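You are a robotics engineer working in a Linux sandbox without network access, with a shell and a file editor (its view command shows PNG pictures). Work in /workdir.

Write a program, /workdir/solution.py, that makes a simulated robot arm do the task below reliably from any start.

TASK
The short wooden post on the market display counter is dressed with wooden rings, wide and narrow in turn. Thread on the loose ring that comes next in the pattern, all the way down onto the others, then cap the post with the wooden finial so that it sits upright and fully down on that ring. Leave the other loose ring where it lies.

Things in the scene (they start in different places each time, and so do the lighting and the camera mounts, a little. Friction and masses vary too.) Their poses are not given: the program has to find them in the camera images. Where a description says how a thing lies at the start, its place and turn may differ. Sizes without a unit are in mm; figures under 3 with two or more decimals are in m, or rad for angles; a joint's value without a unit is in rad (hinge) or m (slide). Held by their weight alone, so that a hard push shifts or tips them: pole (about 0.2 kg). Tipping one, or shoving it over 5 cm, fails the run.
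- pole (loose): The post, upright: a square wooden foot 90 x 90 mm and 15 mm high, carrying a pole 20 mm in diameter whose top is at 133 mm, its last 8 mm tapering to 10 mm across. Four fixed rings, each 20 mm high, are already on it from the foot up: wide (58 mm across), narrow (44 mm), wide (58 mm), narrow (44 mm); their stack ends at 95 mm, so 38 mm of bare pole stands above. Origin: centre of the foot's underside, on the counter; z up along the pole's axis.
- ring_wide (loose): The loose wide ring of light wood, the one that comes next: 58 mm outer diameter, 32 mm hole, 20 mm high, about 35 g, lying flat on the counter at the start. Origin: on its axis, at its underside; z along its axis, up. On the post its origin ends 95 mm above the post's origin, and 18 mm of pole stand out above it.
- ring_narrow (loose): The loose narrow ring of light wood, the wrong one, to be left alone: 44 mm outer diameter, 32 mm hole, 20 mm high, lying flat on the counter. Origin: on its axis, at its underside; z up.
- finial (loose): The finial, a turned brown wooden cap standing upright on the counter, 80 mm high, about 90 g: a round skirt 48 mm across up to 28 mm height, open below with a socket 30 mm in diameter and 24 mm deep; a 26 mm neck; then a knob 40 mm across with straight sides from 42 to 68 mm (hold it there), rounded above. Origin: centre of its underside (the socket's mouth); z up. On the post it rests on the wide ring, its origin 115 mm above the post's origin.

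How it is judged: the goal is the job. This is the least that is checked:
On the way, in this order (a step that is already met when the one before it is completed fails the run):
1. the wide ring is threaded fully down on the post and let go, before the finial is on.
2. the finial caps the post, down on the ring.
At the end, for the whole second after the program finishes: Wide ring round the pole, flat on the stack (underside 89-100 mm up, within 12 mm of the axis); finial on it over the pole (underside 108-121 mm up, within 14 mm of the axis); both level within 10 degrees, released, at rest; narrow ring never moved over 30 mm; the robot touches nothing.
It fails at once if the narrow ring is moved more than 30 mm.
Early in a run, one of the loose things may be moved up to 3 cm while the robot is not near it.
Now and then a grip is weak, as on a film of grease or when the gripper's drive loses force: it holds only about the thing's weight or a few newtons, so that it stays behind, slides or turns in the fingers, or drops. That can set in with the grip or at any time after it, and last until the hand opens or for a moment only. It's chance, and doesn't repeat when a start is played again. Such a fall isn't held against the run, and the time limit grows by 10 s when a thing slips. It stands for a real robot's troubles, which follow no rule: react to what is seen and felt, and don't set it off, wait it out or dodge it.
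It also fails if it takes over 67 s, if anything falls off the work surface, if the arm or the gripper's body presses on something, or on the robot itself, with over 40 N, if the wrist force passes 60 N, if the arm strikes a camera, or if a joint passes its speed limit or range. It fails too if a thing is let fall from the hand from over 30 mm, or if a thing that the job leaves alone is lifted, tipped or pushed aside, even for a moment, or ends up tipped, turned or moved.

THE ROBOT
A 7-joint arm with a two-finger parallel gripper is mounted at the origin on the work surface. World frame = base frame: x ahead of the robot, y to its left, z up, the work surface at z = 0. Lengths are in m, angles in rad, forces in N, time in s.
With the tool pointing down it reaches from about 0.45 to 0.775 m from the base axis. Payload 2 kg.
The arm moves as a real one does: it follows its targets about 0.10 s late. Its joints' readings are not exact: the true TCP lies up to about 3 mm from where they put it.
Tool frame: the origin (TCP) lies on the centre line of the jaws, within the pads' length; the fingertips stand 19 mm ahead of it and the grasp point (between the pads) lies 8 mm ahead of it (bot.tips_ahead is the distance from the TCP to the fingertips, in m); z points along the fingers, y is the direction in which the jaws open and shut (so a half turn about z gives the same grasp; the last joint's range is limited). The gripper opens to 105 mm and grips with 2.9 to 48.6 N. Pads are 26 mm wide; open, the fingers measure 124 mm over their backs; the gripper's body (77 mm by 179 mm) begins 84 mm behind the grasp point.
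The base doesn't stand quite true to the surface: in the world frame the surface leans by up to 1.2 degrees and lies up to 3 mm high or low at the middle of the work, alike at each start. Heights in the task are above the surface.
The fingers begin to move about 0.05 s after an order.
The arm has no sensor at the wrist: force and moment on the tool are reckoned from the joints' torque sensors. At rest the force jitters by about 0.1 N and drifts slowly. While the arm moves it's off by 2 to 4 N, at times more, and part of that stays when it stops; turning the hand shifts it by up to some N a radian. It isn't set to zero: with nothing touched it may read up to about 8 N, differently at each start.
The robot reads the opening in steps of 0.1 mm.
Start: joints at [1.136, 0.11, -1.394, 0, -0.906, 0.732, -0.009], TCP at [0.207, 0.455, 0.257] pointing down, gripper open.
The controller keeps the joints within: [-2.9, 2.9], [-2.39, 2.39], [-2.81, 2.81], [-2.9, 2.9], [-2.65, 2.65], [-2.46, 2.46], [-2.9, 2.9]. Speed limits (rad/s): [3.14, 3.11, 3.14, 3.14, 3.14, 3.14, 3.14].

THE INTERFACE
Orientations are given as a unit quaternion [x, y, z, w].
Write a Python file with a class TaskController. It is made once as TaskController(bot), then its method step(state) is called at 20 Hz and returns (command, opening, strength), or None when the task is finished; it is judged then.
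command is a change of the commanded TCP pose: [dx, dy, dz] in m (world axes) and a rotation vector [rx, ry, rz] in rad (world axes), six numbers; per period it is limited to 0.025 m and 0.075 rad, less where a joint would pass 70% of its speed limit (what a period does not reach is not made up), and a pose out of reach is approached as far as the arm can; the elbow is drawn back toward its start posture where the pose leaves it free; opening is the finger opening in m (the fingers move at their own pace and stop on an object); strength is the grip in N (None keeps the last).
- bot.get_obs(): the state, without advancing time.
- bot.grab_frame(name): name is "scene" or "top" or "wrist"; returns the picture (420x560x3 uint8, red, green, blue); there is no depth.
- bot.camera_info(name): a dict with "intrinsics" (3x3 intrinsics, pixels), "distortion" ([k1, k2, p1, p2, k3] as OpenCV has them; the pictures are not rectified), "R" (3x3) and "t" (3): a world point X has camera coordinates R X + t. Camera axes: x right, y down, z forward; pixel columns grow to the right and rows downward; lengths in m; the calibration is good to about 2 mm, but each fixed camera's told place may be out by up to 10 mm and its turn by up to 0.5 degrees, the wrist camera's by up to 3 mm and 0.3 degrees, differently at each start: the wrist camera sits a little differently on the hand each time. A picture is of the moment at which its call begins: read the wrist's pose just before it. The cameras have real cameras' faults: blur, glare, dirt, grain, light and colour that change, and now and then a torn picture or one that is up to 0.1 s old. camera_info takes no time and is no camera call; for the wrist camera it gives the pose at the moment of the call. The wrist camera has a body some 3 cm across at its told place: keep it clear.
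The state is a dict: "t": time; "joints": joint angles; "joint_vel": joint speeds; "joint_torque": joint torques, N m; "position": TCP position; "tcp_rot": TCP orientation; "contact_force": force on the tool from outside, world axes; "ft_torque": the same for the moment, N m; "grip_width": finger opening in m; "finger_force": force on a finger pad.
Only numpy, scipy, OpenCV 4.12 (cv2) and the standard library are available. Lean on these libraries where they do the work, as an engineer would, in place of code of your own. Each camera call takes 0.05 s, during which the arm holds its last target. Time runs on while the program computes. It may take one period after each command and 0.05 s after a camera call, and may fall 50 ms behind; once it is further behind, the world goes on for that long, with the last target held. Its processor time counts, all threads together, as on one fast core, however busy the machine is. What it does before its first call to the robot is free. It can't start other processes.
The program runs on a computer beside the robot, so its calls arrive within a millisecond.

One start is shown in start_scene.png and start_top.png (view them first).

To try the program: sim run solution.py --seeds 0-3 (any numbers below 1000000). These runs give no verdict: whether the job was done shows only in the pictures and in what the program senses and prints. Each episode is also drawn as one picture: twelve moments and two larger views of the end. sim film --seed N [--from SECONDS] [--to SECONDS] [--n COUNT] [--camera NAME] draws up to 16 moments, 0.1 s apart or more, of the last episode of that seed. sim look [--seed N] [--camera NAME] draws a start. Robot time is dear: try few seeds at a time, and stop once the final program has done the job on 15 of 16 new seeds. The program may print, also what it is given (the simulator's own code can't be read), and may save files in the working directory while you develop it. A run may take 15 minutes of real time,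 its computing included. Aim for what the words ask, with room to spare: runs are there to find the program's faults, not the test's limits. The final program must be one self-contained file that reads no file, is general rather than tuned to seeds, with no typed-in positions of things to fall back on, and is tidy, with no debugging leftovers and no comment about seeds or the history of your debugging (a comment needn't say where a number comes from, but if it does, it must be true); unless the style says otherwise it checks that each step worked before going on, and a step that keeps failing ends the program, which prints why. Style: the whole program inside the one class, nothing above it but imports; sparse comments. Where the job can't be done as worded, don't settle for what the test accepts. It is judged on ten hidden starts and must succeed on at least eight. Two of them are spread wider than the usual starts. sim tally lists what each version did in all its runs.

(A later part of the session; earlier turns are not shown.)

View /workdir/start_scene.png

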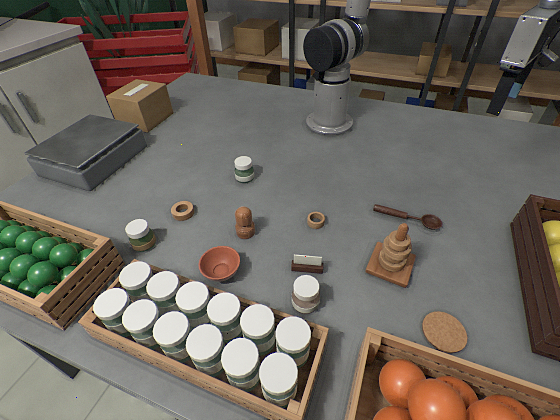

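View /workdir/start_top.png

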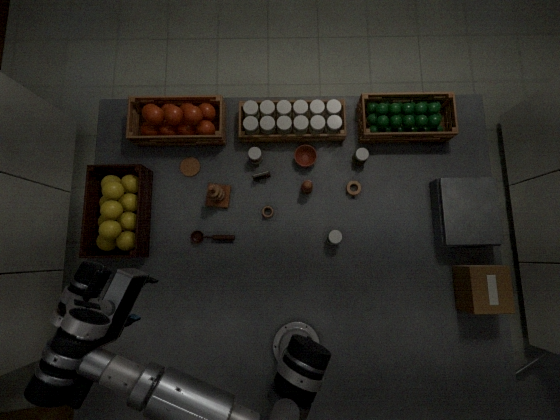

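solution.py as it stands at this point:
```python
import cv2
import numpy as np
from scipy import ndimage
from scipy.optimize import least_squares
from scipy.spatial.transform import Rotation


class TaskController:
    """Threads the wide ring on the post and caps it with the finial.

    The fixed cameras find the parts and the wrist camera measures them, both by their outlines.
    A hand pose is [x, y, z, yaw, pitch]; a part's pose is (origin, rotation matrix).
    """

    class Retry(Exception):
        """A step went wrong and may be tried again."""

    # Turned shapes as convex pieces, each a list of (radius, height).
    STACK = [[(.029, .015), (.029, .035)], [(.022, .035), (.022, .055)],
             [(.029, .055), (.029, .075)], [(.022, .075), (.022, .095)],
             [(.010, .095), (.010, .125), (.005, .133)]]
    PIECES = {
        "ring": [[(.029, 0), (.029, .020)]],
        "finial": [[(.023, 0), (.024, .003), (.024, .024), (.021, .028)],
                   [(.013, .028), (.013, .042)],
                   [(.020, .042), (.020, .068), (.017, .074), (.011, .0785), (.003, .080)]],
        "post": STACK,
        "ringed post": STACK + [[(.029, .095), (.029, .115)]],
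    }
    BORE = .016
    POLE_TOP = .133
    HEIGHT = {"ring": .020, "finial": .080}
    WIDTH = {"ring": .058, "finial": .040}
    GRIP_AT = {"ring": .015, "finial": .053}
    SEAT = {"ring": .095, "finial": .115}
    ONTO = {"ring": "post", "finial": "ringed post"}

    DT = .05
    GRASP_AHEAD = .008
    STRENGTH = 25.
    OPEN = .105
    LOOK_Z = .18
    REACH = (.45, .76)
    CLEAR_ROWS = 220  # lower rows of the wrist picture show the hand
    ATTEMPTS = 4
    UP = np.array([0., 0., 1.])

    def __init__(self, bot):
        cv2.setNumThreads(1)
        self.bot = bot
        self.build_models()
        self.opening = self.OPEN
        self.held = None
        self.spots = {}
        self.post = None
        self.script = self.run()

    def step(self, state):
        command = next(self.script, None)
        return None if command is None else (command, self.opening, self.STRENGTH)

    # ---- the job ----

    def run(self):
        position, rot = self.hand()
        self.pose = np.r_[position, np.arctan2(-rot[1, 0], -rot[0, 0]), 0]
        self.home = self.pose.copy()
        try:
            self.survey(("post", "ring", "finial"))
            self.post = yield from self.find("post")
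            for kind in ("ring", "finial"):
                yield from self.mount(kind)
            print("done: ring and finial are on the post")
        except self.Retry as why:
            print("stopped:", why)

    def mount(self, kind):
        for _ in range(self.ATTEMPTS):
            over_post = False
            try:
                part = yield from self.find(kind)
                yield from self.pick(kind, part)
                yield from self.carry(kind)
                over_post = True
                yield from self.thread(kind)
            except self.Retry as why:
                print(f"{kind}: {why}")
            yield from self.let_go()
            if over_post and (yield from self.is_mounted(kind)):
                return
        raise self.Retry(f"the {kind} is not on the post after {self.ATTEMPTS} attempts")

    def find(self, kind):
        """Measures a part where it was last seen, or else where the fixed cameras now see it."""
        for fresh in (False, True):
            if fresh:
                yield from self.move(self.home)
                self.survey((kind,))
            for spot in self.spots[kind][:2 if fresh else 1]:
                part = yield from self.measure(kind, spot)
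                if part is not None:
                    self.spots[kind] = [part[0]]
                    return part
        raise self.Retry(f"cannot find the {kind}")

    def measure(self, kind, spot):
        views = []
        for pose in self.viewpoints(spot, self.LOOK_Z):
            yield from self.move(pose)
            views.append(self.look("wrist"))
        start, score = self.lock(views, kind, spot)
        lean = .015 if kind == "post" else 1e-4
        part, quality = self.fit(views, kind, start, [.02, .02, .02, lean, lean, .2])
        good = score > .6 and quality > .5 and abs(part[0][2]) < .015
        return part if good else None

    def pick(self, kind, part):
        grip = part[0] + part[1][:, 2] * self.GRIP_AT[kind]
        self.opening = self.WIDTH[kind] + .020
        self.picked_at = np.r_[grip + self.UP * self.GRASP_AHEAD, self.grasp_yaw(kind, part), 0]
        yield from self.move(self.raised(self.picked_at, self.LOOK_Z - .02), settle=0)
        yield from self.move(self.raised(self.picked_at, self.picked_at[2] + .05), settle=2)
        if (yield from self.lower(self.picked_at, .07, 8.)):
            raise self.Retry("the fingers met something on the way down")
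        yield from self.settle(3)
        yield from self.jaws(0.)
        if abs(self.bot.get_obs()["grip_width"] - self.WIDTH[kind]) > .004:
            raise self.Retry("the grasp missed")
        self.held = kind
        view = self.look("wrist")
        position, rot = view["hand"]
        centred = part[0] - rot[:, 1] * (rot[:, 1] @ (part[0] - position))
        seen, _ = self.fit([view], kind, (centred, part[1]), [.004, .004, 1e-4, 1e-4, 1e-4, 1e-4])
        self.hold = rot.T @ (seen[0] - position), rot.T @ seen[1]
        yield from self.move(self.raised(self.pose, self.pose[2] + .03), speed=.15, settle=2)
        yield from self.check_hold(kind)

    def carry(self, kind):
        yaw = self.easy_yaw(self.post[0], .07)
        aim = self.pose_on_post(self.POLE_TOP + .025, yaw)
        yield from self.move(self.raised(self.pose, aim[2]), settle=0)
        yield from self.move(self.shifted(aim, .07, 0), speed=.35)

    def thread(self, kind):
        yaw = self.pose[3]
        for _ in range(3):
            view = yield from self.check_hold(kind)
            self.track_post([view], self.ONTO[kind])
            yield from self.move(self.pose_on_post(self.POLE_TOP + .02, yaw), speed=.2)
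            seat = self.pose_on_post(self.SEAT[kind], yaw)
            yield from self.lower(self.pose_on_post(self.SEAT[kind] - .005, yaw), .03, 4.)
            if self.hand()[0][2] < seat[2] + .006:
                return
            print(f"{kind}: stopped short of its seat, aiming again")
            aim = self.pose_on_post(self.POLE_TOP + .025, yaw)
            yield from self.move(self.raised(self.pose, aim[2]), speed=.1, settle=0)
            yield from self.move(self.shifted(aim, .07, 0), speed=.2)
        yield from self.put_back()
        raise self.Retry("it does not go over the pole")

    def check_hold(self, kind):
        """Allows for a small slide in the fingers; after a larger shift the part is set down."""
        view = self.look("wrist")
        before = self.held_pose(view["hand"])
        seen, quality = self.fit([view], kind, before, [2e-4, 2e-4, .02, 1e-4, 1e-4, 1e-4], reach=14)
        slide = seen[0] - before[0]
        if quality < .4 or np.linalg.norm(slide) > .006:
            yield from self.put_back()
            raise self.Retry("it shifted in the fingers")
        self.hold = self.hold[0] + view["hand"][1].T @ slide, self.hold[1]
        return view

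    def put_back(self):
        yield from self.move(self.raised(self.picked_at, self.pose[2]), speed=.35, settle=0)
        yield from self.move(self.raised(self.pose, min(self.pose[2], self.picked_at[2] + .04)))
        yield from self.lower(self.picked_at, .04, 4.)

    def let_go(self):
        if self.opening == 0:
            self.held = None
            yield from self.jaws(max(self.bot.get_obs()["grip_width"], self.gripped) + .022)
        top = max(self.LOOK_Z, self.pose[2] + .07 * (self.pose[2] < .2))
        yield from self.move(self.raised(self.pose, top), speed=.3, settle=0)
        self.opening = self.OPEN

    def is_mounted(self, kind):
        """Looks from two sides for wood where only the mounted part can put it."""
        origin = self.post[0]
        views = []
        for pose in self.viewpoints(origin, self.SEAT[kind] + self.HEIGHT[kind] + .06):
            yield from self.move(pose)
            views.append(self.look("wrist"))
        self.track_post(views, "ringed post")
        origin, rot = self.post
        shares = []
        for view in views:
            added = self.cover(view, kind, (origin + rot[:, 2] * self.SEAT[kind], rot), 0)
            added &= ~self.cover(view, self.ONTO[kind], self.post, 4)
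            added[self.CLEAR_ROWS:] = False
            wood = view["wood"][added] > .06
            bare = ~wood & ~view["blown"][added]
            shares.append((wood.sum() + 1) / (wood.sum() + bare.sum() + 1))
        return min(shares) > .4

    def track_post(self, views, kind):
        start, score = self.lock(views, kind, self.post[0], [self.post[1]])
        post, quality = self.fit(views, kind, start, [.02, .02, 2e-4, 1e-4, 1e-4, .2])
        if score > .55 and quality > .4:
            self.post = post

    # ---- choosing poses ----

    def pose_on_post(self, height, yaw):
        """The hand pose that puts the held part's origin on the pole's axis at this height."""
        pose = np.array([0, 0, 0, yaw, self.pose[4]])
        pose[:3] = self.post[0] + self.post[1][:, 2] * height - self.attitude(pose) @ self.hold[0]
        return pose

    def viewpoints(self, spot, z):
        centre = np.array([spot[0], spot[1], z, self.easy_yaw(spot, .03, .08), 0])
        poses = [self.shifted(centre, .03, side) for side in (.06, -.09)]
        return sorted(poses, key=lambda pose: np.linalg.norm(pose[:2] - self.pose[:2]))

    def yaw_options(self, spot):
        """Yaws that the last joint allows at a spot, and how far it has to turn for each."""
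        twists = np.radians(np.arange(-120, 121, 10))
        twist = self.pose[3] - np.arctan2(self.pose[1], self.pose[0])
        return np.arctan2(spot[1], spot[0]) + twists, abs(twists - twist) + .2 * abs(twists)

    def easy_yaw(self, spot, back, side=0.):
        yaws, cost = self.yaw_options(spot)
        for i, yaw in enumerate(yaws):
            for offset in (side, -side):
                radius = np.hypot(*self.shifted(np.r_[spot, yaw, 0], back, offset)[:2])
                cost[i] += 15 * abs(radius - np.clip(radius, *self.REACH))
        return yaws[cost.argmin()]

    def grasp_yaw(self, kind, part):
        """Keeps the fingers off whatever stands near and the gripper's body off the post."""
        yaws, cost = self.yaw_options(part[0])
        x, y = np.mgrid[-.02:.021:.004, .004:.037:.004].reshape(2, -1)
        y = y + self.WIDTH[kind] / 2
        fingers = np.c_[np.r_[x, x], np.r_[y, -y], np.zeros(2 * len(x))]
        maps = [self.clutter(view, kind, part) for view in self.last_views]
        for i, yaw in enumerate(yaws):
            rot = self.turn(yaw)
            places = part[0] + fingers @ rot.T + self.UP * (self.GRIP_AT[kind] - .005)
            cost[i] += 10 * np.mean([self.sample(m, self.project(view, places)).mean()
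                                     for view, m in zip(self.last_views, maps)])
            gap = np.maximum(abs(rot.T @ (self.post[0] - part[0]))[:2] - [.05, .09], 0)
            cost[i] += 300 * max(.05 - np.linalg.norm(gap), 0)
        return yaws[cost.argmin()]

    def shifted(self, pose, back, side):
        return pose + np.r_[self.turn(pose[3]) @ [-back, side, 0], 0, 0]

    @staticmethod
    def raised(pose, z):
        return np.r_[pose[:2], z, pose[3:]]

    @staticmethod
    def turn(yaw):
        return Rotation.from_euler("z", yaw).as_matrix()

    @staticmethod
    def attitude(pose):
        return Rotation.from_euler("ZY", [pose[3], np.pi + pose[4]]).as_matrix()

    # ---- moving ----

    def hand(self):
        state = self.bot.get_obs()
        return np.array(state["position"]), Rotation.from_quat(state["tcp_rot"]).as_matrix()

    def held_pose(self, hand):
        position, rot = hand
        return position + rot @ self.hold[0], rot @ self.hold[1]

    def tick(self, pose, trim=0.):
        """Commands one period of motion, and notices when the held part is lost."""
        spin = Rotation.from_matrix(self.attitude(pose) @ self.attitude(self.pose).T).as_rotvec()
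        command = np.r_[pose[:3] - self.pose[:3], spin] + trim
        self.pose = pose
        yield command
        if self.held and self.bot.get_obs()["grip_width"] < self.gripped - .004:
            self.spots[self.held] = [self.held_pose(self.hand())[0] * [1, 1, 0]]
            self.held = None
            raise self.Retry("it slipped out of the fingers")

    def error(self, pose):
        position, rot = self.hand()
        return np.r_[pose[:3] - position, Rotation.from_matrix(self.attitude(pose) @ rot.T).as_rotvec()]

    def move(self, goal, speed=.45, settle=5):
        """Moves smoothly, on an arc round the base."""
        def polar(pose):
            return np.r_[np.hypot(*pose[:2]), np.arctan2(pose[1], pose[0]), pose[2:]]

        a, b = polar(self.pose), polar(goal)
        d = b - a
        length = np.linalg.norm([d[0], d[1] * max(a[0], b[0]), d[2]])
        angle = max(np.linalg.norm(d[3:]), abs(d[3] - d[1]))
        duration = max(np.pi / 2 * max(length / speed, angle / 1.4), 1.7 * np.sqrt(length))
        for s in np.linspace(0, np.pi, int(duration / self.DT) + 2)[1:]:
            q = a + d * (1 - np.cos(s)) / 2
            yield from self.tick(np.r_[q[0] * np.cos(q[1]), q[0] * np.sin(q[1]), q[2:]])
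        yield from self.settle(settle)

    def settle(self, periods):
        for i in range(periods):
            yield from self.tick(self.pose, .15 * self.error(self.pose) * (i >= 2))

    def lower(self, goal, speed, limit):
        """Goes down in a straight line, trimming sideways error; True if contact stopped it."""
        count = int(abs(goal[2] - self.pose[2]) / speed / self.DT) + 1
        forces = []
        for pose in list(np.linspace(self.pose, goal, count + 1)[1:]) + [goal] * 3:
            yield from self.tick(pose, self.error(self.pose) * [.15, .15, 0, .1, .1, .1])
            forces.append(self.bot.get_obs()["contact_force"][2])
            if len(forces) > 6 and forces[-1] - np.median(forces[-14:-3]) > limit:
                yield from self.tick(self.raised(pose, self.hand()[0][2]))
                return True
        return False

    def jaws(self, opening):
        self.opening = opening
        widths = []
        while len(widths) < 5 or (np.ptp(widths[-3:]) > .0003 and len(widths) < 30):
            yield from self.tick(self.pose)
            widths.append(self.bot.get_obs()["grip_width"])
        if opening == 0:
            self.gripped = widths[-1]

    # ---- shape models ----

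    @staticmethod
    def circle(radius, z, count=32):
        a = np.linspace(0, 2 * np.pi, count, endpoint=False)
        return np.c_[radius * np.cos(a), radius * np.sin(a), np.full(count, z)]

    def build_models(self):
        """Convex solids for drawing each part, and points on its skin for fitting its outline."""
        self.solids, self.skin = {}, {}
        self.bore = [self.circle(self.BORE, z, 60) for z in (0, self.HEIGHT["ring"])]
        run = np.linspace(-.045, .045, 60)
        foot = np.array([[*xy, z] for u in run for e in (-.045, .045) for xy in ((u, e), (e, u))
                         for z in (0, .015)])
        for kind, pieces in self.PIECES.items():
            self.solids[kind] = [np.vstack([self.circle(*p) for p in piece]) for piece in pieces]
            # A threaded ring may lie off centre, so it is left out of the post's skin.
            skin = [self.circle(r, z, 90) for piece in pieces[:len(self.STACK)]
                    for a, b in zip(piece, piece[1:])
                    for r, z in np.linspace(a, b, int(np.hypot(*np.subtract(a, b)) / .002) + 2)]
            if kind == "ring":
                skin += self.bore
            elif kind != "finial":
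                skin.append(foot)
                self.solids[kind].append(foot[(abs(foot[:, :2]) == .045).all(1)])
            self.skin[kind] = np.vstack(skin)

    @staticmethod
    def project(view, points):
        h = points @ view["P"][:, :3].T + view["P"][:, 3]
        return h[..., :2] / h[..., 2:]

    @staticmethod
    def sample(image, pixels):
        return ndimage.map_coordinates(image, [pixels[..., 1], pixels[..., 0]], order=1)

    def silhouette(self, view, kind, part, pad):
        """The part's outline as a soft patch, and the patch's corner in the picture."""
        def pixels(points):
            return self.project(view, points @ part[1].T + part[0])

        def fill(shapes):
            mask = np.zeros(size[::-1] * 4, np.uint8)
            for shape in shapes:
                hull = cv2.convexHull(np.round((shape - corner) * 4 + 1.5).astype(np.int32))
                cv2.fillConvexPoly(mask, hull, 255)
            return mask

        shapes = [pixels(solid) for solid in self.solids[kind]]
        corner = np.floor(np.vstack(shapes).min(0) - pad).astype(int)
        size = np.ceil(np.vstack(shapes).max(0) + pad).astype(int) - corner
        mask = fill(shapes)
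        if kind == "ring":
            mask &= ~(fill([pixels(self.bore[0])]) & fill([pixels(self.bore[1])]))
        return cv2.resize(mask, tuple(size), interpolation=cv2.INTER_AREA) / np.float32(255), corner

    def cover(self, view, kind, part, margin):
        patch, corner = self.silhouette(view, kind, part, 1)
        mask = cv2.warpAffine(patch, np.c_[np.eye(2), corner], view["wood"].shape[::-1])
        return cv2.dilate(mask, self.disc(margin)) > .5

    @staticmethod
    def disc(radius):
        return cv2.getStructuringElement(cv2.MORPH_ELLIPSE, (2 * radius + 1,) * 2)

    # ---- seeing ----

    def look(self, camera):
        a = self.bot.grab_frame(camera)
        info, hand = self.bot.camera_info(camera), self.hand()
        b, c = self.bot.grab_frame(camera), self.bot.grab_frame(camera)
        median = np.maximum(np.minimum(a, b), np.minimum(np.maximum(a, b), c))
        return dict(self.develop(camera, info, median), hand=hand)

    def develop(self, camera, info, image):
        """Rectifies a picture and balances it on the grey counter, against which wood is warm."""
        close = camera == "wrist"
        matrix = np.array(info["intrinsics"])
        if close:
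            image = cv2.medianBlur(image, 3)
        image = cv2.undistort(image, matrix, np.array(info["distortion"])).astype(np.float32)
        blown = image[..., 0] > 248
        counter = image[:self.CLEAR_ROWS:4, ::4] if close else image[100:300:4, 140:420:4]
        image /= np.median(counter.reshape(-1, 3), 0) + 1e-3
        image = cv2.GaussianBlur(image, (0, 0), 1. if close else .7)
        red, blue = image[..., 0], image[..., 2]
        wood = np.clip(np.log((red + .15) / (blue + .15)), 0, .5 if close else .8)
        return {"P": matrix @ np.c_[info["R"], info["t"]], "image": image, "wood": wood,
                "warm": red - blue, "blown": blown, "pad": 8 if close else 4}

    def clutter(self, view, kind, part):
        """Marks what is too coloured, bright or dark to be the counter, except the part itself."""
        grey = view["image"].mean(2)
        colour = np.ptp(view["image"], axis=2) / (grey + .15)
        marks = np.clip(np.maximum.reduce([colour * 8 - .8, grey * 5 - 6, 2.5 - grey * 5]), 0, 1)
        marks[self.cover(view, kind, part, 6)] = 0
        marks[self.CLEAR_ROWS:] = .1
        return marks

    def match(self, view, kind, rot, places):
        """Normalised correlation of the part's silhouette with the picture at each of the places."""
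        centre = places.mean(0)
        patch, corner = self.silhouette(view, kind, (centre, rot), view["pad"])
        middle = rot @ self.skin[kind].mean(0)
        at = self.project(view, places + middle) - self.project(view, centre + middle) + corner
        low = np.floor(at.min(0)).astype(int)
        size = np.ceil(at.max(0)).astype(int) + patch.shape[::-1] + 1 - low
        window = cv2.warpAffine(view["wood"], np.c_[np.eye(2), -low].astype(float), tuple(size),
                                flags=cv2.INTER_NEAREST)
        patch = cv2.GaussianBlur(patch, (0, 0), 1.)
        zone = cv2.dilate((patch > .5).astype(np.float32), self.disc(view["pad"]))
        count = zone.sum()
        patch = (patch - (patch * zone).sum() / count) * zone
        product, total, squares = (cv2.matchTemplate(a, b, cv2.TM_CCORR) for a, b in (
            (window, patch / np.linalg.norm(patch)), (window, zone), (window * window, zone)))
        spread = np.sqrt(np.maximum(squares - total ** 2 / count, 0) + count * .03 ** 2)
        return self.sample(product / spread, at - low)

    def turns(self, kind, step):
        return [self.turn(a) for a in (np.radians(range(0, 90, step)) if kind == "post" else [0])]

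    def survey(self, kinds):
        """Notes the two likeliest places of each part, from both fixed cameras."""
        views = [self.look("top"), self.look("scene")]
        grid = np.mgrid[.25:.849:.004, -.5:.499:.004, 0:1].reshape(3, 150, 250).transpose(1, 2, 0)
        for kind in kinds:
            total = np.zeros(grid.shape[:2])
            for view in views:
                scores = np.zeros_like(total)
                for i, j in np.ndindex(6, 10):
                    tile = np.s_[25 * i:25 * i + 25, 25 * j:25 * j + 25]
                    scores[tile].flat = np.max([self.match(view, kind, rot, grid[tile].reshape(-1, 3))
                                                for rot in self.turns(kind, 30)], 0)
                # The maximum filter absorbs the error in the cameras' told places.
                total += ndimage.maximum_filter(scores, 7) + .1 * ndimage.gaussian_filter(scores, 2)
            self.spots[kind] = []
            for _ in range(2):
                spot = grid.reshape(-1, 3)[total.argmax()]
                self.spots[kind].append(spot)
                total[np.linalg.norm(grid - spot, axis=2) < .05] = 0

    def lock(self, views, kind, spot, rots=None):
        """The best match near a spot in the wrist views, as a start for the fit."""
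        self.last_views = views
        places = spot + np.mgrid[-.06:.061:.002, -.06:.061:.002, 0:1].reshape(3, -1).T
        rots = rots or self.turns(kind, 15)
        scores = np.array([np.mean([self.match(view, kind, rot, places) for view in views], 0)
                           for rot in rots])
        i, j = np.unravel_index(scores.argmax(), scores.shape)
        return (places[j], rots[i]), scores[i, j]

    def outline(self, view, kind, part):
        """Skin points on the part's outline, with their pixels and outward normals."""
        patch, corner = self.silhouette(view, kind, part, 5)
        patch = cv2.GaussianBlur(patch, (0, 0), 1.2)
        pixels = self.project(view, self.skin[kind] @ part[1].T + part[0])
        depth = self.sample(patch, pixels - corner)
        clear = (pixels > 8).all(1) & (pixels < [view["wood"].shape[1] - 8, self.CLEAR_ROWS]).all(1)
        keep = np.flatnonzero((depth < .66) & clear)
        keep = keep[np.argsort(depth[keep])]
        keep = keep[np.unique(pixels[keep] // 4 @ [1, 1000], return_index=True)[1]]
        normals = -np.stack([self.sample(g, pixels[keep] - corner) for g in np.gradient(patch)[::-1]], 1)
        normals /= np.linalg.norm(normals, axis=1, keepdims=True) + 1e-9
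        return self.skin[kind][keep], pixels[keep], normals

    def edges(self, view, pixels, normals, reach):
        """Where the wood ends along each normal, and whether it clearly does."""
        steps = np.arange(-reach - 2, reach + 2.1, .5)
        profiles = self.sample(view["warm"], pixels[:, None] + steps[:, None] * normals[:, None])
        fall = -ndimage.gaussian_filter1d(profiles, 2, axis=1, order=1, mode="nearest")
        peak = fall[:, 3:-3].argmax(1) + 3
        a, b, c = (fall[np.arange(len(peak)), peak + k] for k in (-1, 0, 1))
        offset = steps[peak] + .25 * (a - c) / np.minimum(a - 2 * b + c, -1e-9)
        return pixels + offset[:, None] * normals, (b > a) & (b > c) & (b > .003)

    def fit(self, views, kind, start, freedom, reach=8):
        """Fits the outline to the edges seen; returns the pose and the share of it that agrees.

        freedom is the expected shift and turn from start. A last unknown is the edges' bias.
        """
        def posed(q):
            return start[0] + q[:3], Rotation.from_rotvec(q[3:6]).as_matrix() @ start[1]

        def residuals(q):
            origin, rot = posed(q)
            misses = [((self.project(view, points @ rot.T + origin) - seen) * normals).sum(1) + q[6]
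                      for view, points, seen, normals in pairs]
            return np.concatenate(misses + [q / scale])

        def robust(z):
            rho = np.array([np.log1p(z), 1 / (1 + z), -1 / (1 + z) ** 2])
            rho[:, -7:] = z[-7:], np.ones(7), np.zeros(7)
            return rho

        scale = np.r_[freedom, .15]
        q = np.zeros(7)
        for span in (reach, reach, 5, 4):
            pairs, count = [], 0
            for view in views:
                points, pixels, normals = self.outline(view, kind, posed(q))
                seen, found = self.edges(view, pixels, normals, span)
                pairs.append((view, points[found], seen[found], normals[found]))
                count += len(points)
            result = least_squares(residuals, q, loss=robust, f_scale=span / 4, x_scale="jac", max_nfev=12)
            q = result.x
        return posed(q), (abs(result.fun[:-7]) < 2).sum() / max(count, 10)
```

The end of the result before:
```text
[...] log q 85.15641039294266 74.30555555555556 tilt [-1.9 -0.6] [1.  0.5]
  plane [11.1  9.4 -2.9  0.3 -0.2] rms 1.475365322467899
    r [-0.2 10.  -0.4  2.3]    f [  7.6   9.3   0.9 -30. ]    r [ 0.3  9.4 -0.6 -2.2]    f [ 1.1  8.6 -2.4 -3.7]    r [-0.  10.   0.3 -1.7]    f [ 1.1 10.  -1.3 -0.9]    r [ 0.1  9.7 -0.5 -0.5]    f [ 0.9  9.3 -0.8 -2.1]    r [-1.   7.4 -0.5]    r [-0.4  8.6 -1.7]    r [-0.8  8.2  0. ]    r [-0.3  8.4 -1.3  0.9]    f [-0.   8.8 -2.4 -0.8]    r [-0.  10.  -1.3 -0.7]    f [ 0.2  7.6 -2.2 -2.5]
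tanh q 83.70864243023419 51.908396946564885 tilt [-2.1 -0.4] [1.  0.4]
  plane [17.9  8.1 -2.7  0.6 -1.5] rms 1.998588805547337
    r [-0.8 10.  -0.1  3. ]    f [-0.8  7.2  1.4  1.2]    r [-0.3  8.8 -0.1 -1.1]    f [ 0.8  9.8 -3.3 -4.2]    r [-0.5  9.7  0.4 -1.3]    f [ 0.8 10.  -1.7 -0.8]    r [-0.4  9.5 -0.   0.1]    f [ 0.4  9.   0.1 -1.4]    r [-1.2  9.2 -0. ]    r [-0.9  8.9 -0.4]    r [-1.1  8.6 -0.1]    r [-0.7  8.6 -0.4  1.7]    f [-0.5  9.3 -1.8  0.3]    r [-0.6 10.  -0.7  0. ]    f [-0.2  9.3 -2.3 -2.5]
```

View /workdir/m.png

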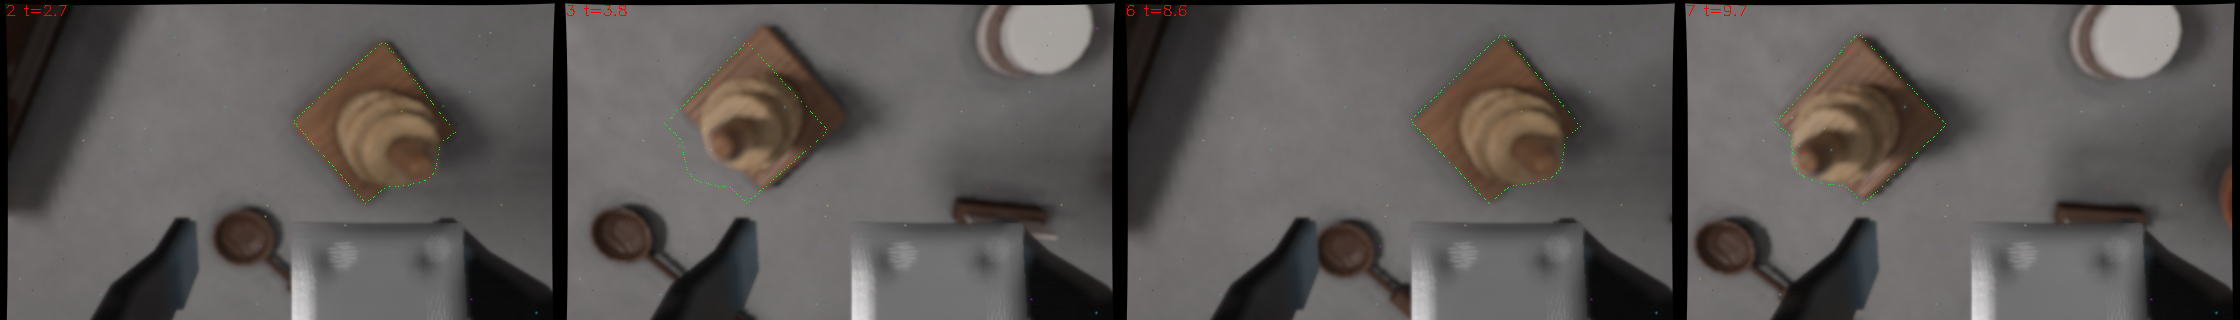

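```bash
cd /workdir; python3 - <<'E'
s=open('solution.py').read()
def rep(a,b):
    global s
    assert s.count(a)==1,a
    s=s.replace(a,b)
a=s.index('    # ---- the job ----'); b=s.index('    def viewpoints(')
s=s[:a]+'''    # ---- the job ----

    def run(self):
        position, rot = self.hand()
        self.pose = np.r_[position, np.arctan2(-rot[1, 0], -rot[0, 0]), 0]
        self.home = self.pose.copy()
        try:
            self.survey(("post", "ring", "finial"))
            _, self.post = yield from self.find("post")
            for kind in ("ring", "finial"):
                yield from self.mount(kind)
            print("done: ring and finial are on the post")
        except self.Failed as why:
            print("stopped:", why)

    def mount(self, kind):
        for _ in range(self.ATTEMPTS):
            may_be_on = True
            try:
                shape, part = yield from self.find(kind)
                may_be_on = False
                if shape == "fallen":
                    yield from self.stand_up(part)
                    continue
                yield from self.pick(kind, part)
                yield from self.carry(kind)
                may_be_on = True
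                yield from self.thread(kind)
            except self.Failed as why:
                print(f"{kind}: {why}")
            yield from self.let_go()
            if may_be_on and (yield from self.is_mounted(kind)):
                return
        raise self.Failed(f"the {kind} is not on the post after {self.ATTEMPTS} attempts")

    def find(self, kind):
        """Measures a part where it was last seen, or else where the fixed cameras now see it."""
        for fresh in (False, True):
            if fresh:
                yield from self.move(self.home)
                self.survey((kind,))
            for spot in self.spots[kind]:
                # A near miss gets a second look: the part may have moved between the views.
                for _ in range(2):
                    views = yield from self.two_views(spot, self.LOOK_Z)
                    shape, part, score, good = self.measure(views, kind, spot)
                    if good:
                        self.spots[kind] = [part[0]]
                        self.last_views = views
                        return shape, part
                    if score < .45:
                        break
                    spot = part[0] * [1, 1, 0]
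        raise self.Failed(f"cannot find the {kind}")

    def measure(self, views, kind, spot):
        locks = {shape: self.lock(views, shape, spot, self.turns(shape, 15)) for shape in self.shapes(kind)}
        shape = max(locks, key=lambda name: locks[name][1])
        start, score = locks[shape]
        lean = .015 if kind == "post" else 1e-4
        (origin, rot), quality = self.fit(views, shape, start, [.02, .02, .02, lean, lean, .2])
        tilt = np.cross(self.UP, rot[:, 2])
        excess = tilt * max(1 - self.MAX_LEAN / (np.linalg.norm(tilt) + 1e-9), 0)
        rot = Rotation.from_rotvec(-excess).as_matrix() @ rot
        return shape, (origin, rot), score, score > .6 and quality > .45 and abs(origin[2]) < .02

    def pick(self, kind, part):
        self.stood_at = part[0]
        grip = part[0] + self.UP * (self.GRIP_AT[kind] + self.GRASP_AHEAD)
        yield from self.grasp(kind, np.r_[grip, self.grasp_yaw(kind, part), 0])
        view = self.look("wrist")
        position, rot = view["hand"]
        centred = part[0] - rot[:, 1] * (rot[:, 1] @ (part[0] - position))
        seen, quality = self.fit([view], kind, (centred, part[1]), [.004, .004] + [1e-4] * 4, "ratio", 12)
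        if quality < .35:
            raise self.Failed("it is not in the middle of the fingers")
        self.take(kind, seen, view["hand"])
        yield from self.move(self.raised(self.pose, self.pose[2] + .03), speed=.15, settle=2)
        yield from self.check_hold(kind)

    def grasp(self, kind, pose):
        self.opening = self.WIDTH[kind] + .022
        self.picked_at = pose
        yield from self.move(self.raised(pose, self.LOOK_Z - .015), settle=0)
        yield from self.move(self.raised(pose, pose[2] + .055), settle=2)
        if (yield from self.lower(pose, .06, 6.)):
            if self.pose[2] > pose[2] + .008:
                raise self.Failed("the fingers met something on the way down")
            yield from self.tick(self.raised(pose, self.pose[2] + .003))
        yield from self.settle(3)
        yield from self.jaws(0.)
        if abs(self.bot.get_obs()["grip_width"] - self.WIDTH[kind]) > .004:
            raise self.Failed("the grasp missed")

    def take(self, kind, part, hand):
        position, rot = hand
        self.held = kind
        self.handled.add(kind)
        self.hold = rot.T @ (part[0] - position)
        self.hold_rot = rot.T @ part[1]

    def carry(self, kind):
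        yaw = self.easy_yaw(self.post[0], self.STAND_OFF)
        aim = self.pose_on_post(self.POLE_TOP + .025, yaw)
        yield from self.move(self.raised(self.pose, aim[2]), settle=0)
        yield from self.move(self.shifted(aim, self.STAND_OFF, 0), speed=.35)

    def thread(self, kind):
        yaw = self.pose[3]
        for _ in range(2):
            view = yield from self.check_hold(kind)
            if not self.track_post([view], self.ONTO[kind]):
                yield from self.put_back()
                raise self.Failed("the post is not where it was")
            yield from self.move(self.pose_on_post(self.POLE_TOP + .02, yaw), speed=.2)
            yield from self.lower(self.pose_on_post(self.SEAT[kind] - .008, yaw), .025, 4.)
            if self.hand()[0][2] < self.pose_on_post((self.SEAT[kind] + self.POLE_TOP) / 2, yaw)[2]:
                return
            print(f"{kind}: stopped short of its seat")
            aim = self.pose_on_post(self.POLE_TOP + .03, yaw)
            yield from self.move(self.raised(self.pose, aim[2]), speed=.1, settle=0)
            yield from self.move(self.shifted(aim, self.STAND_OFF, 0), speed=.2)
        yield from self.put_back()
        raise self.Failed("it does not go over the pole")

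    def check_hold(self, kind):
        """Allows for a small slide in the fingers; after a larger shift the part is set down."""
        view = self.look("wrist")
        position, rot = view["hand"]
        before = position + rot @ self.hold, rot @ self.hold_rot
        seen, quality = self.fit([view], kind, before, [2e-4, 2e-4, .02] + [1e-4] * 3, "ratio", 14)
        self.slide = max(before[0][2] - seen[0][2], 0)
        if quality < .35 or abs(before[0][2] - seen[0][2]) > .009:
            yield from self.put_back()
            raise self.Failed("it shifted in the fingers")
        return view

    def put_back(self):
        yield from self.move(self.raised(self.picked_at, self.pose[2]), speed=.35, settle=0)
        yield from self.move(self.raised(self.pose, min(self.pose[2], self.picked_at[2] + .04)))
        yield from self.lower(self.picked_at, .035, 4.)

    def stand_up(self, part):
        """Takes the fallen finial by its knob with the hand leaning, and sets it upright where it stood."""
        origin, rot = part[0] + part[1] @ self.FALLEN[0], part[1] @ self.FALLEN[1]
        knob = origin + rot[:, 2] * .055 + self.UP * .004
        if self.post_gap(knob, part[1][:, 0]) < 0:
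            raise self.Failed("it has fallen too close to the post to be stood up")
        bearing = np.arctan2(knob[1], knob[0])
        heading = np.arctan2(rot[1, 2], rot[0, 2])
        yaw = bearing + (heading - bearing + np.pi / 2) % np.pi - np.pi / 2
        side = np.sign(np.cos(yaw - heading))
        pose = np.r_[knob, yaw, side * np.pi / 4]
        pose[:3] -= self.attitude(pose)[:, 2] * self.GRASP_AHEAD
        yield from self.grasp("finial", pose)
        self.take("finial", (origin, rot), self.hand())

        yaws, cost = self.yaw_options(self.stood_at)
        for i, yaw in enumerate(yaws):
            lean = -side * self.turn(yaw)[:, 0]
            cost[i] += 20 * abs(np.hypot(*(self.stood_at + .2 * lean)[:2]) - np.mean(self.REACH))
            cost[i] += 300 * max(.02 - self.post_gap(self.stood_at, lean), 0)
        down = np.array([0, 0, 0, yaws[cost.argmin()], pose[4] - side * np.arccos(rot[2, 2])])
        down[:3] = self.stood_at - self.attitude(down) @ self.hold
        yield from self.move(self.raised(self.pose, .22), settle=0)
        yield from self.move(self.raised(down, .22), settle=0)
        yield from self.move(self.raised(down, down[2] + .025))
        yield from self.lower(self.raised(down, down[2] - .012), .03, 4.)
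        yield from self.let_go()
        self.spots["finial"] = [self.stood_at]

    def let_go(self):
        if self.opening == 0:
            self.held = None
            yield from self.jaws(self.grip_opening)
        top = max(self.LOOK_Z, min(self.pose[2] + .07, .25))
        yield from self.move(self.raised(self.pose, top), speed=.3, settle=0)
        self.opening = self.OPEN

    def is_mounted(self, kind):
        """Looks from two sides for wood where only the mounted part can put it."""
        views = yield from self.two_views(self.post[0], self.SEAT[kind] + self.HEIGHT[kind] + .065)
        if not any(self.track_post(views, shape, kind == "ring") for shape in ("ringed post", "post")):
            raise self.Failed("the post cannot be seen standing where it was")
        origin, rot = self.post
        shares = []
        for view in views:
            added = self.cover(view, kind, (origin + rot[:, 2] * self.SEAT[kind], rot), 0)
            added &= ~self.cover(view, self.ONTO[kind], self.post, 4)
            added[self.CLEAR_ROWS:] = False
            wood = view["wood"][added] > .06
            bare = ~wood & ~view["blown"][added]
            shares.append((wood.sum() + 1) / (wood.sum() + bare.sum() + 1))
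        return min(shares) > .4

    def track_post(self, views, shape, with_height=False):
        start, score = self.lock(views, shape, self.post[0], [self.post[1]])
        post, quality = self.fit(views, shape, start, [.02, .02, .01 if with_height else 1e-4, 1e-4, 1e-4, .2])
        good = score > .5 and quality > .35
        if good:
            self.post = post
        return good

    def two_views(self, spot, z):
        views = []
        for pose in self.viewpoints(spot, z):
            yield from self.move(pose)
            views.append(self.look("wrist"))
        return views

    # ---- choosing poses ----

    def pose_on_post(self, height, yaw):
        """The hand pose that puts the held part's origin on the pole's axis at this height."""
        pose = np.array([0, 0, 0, yaw, 0.])
        target = self.post[0] + self.post[1][:, 2] * height + self.UP * self.slide
        pose[:3] = target - self.attitude(pose) @ self.hold
        return pose

    def post_gap(self, spot, lean):
        """Room between the post and a hand that grips at a spot while leaning in a direction."""
        offset = self.post[0] - spot
        along, across = offset @ lean, np.cross(offset, lean)[2]
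        return np.hypot(max(abs(along - .125) - .075, 0), max(abs(across) - .09, 0)) - .03

'''+s[b:]
rep('''    class Retry(Exception):
        """A step went wrong and may be tried again."""''','''    class Failed(Exception):
        """A step did not work."""''')
rep('''    BORE = .016
''','''    # The finial on its side: its pose in a frame on the counter, x towards the knob.
    FALLEN = np.array([-.04, 0, .026]), Rotation.from_euler("y", 95, degrees=True).as_matrix()
    BORE = .016
''')
rep('''    CLEAR_ROWS = 220 ''','''    STAND_OFF = .07  # from here the wrist camera sees the post beside the held part
    MAX_LEAN = np.radians(1.2)
    CLEAR_ROWS = 212 ''')
rep("ATTEMPTS = 4","ATTEMPTS = 5")
rep('''        self.spots = {}
''','''        self.slide = 0.
        self.handled = set()
        self.spots = {}
''')
a=s.index('    def held_pose('); b=s.index('    def tick(')
s=s[:a]+s[b:]
rep('''self.gripped - .004:
            self.spots[self.held] = [self.held_pose(self.hand())[0] * [1, 1, 0]]
''','''self.WIDTH[self.held] - .015:
            self.spots[self.held] = [self.hand()[0] * [1, 1, 0]]
''')
rep('self.Retry("it slipped','self.Failed("it slipped')
rep('''        if opening == 0:
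            self.gripped = widths[-1]
''','')
rep("self.opening = self.WIDTH[kind] + .022","self.opening = self.grip_opening = self.WIDTH[kind] + .022")
rep('''        yield from self.settle(settle)

    def settle(self, periods):
        for i in range(periods):
            yield from self.tick(self.pose, .15 * self.error(self.pose) * (i >= 2))
''','''        if settle:
            yield from self.settle(settle)

    def settle(self, periods):
        """Waits for the arm to arrive, trimming what friction or a limit has left over."""
        for i in range(periods + 25):
            error = self.error(self.pose)
            if i >= periods and np.linalg.norm(error[:3]) < .006 and np.linalg.norm(error[3:]) < .03:
                return
            yield from self.tick(self.pose, .15 * error * (i >= 2))
        # Out of reach: carry on from where the arm really is.
        self.pose = np.r_[self.hand()[0], self.pose[3:]]
''')
rep('''        count = int(abs(goal[2]''','''        if np.linalg.norm(goal[:2] - self.pose[:2]) > .01:
            raise self.Failed("the arm cannot reach the place")
        count = int(abs(goal[2]''')
rep('''            self.skin[kind] = np.vstack(skin)
''','''            self.skin[kind] = np.vstack(skin)
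        origin, rot = self.FALLEN
        self.solids["fallen"] = [solid @ rot.T + origin for solid in self.solids["finial"]]
        self.skin["fallen"] = self.skin["finial"] @ rot.T + origin

    def shapes(self, kind):
        return (kind, "fallen") if kind == "finial" and kind in self.handled else (kind,)
''')
rep('''        wood = np.clip(np.log((red + .15) / (blue + .15)), 0, .5 if close else .8)
        return {"P": matrix @ np.c_[info["R"], info["t"]], "image": image, "wood": wood,
                "warm": red - blue, "blown": blown, "pad": 8 if close else 4}''',
'''        ratio = np.log((red + .15) / (blue + .15))
        # "warm" places edges best; "ratio" also holds up on wood in deep shadow.
        return {"P": matrix @ np.c_[info["R"], info["t"]], "image": image, "blown": blown,
                "wood": np.clip(ratio, 0, .5 if close else .8), "pad": 8 if close else 4,
                "warm": (red - blue) / np.sqrt((red + blue) / 2 + .1), "ratio": .4 * np.tanh(ratio / .33)}''')
a=s.index('    def turns('); b=s.index('    def outline(')
s=s[:a]+'''    def turns(self, shape, step):
        span = {"post": 90, "fallen": 360}.get(shape, step)
        return [self.turn(a) for a in np.radians(range(0, span, step))]

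    def survey(self, kinds):
        """Notes the three likeliest places of each part, from both fixed cameras."""
        views = [self.look("top"), self.look("scene")]
        grid = np.mgrid[.25:.849:.004, -.55:.549:.004, 0:1].reshape(3, 150, 275).transpose(1, 2, 0)
        for kind in kinds:
            total = np.max([sum(self.score_map(view, shape, grid) for view in views)
                            for shape in self.shapes(kind)], 0)
            self.spots[kind] = []
            for _ in range(3):
                spot = grid.reshape(-1, 3)[total.argmax()]
                self.spots[kind].append(spot)
                total[np.linalg.norm(grid - spot, axis=2) < .05] = 0

    def score_map(self, view, shape, grid, size=25):
        scores = np.zeros(grid.shape[:2])
        rots = self.turns(shape, 30)
        for i, j in np.ndindex(len(grid) // size, len(grid[0]) // size):
            tile = np.s_[size * i:size * (i + 1), size * j:size * (j + 1)]
            places = grid[tile].reshape(-1, 3)
            scores[tile].flat = np.max([self.match(view, shape, rot, places) for rot in rots], 0)
        # The maximum filter absorbs the error in the cameras' told places.
        return ndimage.maximum_filter(scores, 7) + .1 * ndimage.gaussian_filter(scores, 2)

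    def lock(self, views, shape, spot, rots):
        """The best match near a spot in the wrist views, as a start for the fit."""
        places = spot + np.mgrid[-.07:.071:.002, -.07:.071:.002, 0:1].reshape(3, -1).T
        scores = np.array([np.mean([self.match(view, shape, rot, places) for view in views], 0)
                           for rot in rots])
        i, j = np.unravel_index(scores.argmax(), scores.shape)
        return (places[j], rots[i]), scores[i, j]

'''+s[b:]
rep("def edges(self, view, pixels","def edges(self, image, pixels")
rep('self.sample(view["warm"], pixels','self.sample(image, pixels')
rep("freedom, reach=8)",'freedom, feature="warm", reach=8)')
rep("self.edges(view, pixels","self.edges(view[feature], pixels")
rep('''            pairs, count = [], 0
''','''            pairs, counts = [], []
''')
rep("count += len(points)","counts.append(max(len(points), 10))")
rep('''        return posed(q), (abs(result.fun[:-7]) < 2).sum() / max(count, 10)''',
'''        misses = np.split(result.fun, np.cumsum([len(pair[1]) for pair in pairs]))
        return posed(q), min((abs(miss) < 2).sum() / count for miss, count in zip(misses, counts))''')
rep("and the share of it that agrees.","and its least share of agreement.")
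open('solution.py','w').write(s)
E
cat > ev2.py <<'E'
import pickle,cv2,numpy as np,glob,time
from solution import TaskController as T
np.set_printoptions(precision=1,suppress=True,linewidth=200); cv2.setNumThreads(1)
s=T.__new__(T); s.build_models(); s.handled={'finial'}
for f in sorted(glob.glob('d/r_*.pkl')):
    L=pickle.load(open(f,'rb')); s.post=None; print(f)
    for ids,kind,start,fr,k,r,h in L['fit']:
        if len(ids)<2: continue
        vs=[s.develop(*L['im'][i][:3]) for i in ids]
        if kind=='ringed post':
            z=s.post[0].copy(); keep=s.post; g=s.track_post(vs,kind,True); print('    track',g,(s.post[0]-z)*1e3); s.post=keep
        else:
            t=time.process_time(); sh,p,sc,g=s.measure(vs,kind,start[0]); print('  ',kind,sh,p[0]*1e3,round(sc,2),g,'%.2fs'%(time.process_time()-t), '%.2f'%s.lock(vs,'fallen',start[0],s.turns('fallen',15))[1] if kind=='finial' else '')
            if kind=='post': s.post=p
E
OMP_NUM_THREADS=1 python3 ev2.py
```

```text
d/r_1799213385053675785.pkl
   post post [587.5  64.   -1.7] 0.75 True 0.26s 
   ring ring [555.  -85.7   0.5] 0.74 True 0.07s 
    track True [-0.1 -0.7  3. ]
   ring ring [584.2  28.8   2.9] 0.28 False 0.09s 
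   ring ring [667.6 415.4  -8.5] 0.41 False 0.09s 
   ring ring [ 493.7 -308.5   18.7] 0.4 False 0.10s 
   ring ring [667.1 415.5  -7.9] 0.41 False 0.09s 
   ring ring [666.8 415.6  -8. ] 0.4 False 0.09s 
   ring ring [ 492.4 -308.6   17.4] 0.4 False 0.10s 
   ring ring [667.  415.5  -8.8] 0.4 False 0.09s 
   ring ring [667.5 415.6  -8.2] 0.41 False 0.09s 
   ring ring [ 491.8 -308.2   14.4] 0.4 False 0.09s 
d/r_1799213385059356972.pkl
   post post [652.3 -63.3   0.2] 0.84 True 0.24s 
   ring ring [ 549.1 -327.1    0.1] 0.92 True 0.08s 
    track True [-1.  -0.5  2.2]
   finial finial [605.  226.    0.1] 0.91 True 0.70s 0.42
    track True [-1.4 -1.1  2.6]
d/r_1799213565814726757.pkl
   post post [ 683.2 -153.3   -2.8] 0.84 True 0.22s 
   ring ring [ 423.8 -235.3   -5.2] 0.86 True 0.07s 
    track True [-0.5  0.5  1.4]
   finial finial [569.8  62.8  -1.5] 0.84 True 0.69s 0.45
    track True [-0.4  0.5  0.8]
d/r_1799213565823703218.pkl
   post post [482.  172.6  -2.1] 0.84 True 0.17s 
   ring ring [ 401.5 -247.1   -3.2] 0.91 True 0.07s 
    track True [-0.8 -0.1 -1.1]
   finial finial [598.6 -27.   -0.3] 0.87 True 0.57s 0.45
    track True [-1.2 -0.1 -1.1]
d/r_1799213565825364446.pkl
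   post post [447.9 147.8  -3. ] 0.86 True 0.14s 
   ring ring [ 435.1 -195.3   -3.1] 0.91 True 0.07s 
    track True [ 1.8 -1.8 -3.8]
   finial finial [ 628.8 -117.4   -1.7] 0.9 True 0.47s 0.43
    track True [ 2.1 -1.6 -3.3]
d/r_1799213565949594306.pkl
   post post [559.1 320.3 -16.1] 0.54 False 0.20s 
   post post [578.4 312.   -1.8] 0.86 True 0.23s 
   ring ring [484.8  79.2  -1.8] 0.89 True 0.07s 
    track True [-0.6  1.2  0.7]
   finial finial [ 371.7 -310.1  -11. ] 0.82 True 0.58s 0.44
    track True [-0.3  0.9  0.4]
d/r_1799213630027321247.pkl
   post post [ 379.4 -389.5   -6.7] 0.8 True 0.14s 
   ring ring [446.6 191.2   3.2] 0.87 True 0.05s 
   ring ring [447.5 191.1   2.6] 0.88 True 0.05s 
   ring ring [447.9 191.8   3. ] 0.86 True 0.05s 
   ring ring [447.8 191.9   3.1] 0.87 True 0.05s 
    track True [-0.4 -0.3  1.9]
   finial finial [660.8 -33.6   3. ] 0.89 True 0.52s 0.43
    track True [-0.8 -0.6 -0.4]
d/r_1799213634496134031.pkl
   post post [ 496.7 -213.    -4. ] 0.81 True 0.23s 
   ring ring [456.  209.8   0.1] 0.94 True 0.08s 
    track True [-0.6  0.1 -0.1]
   finial finial [621.7 196.    4.3] 0.86 True 0.59s 0.47
    track True [-0.9  0.3 -0.5]
```

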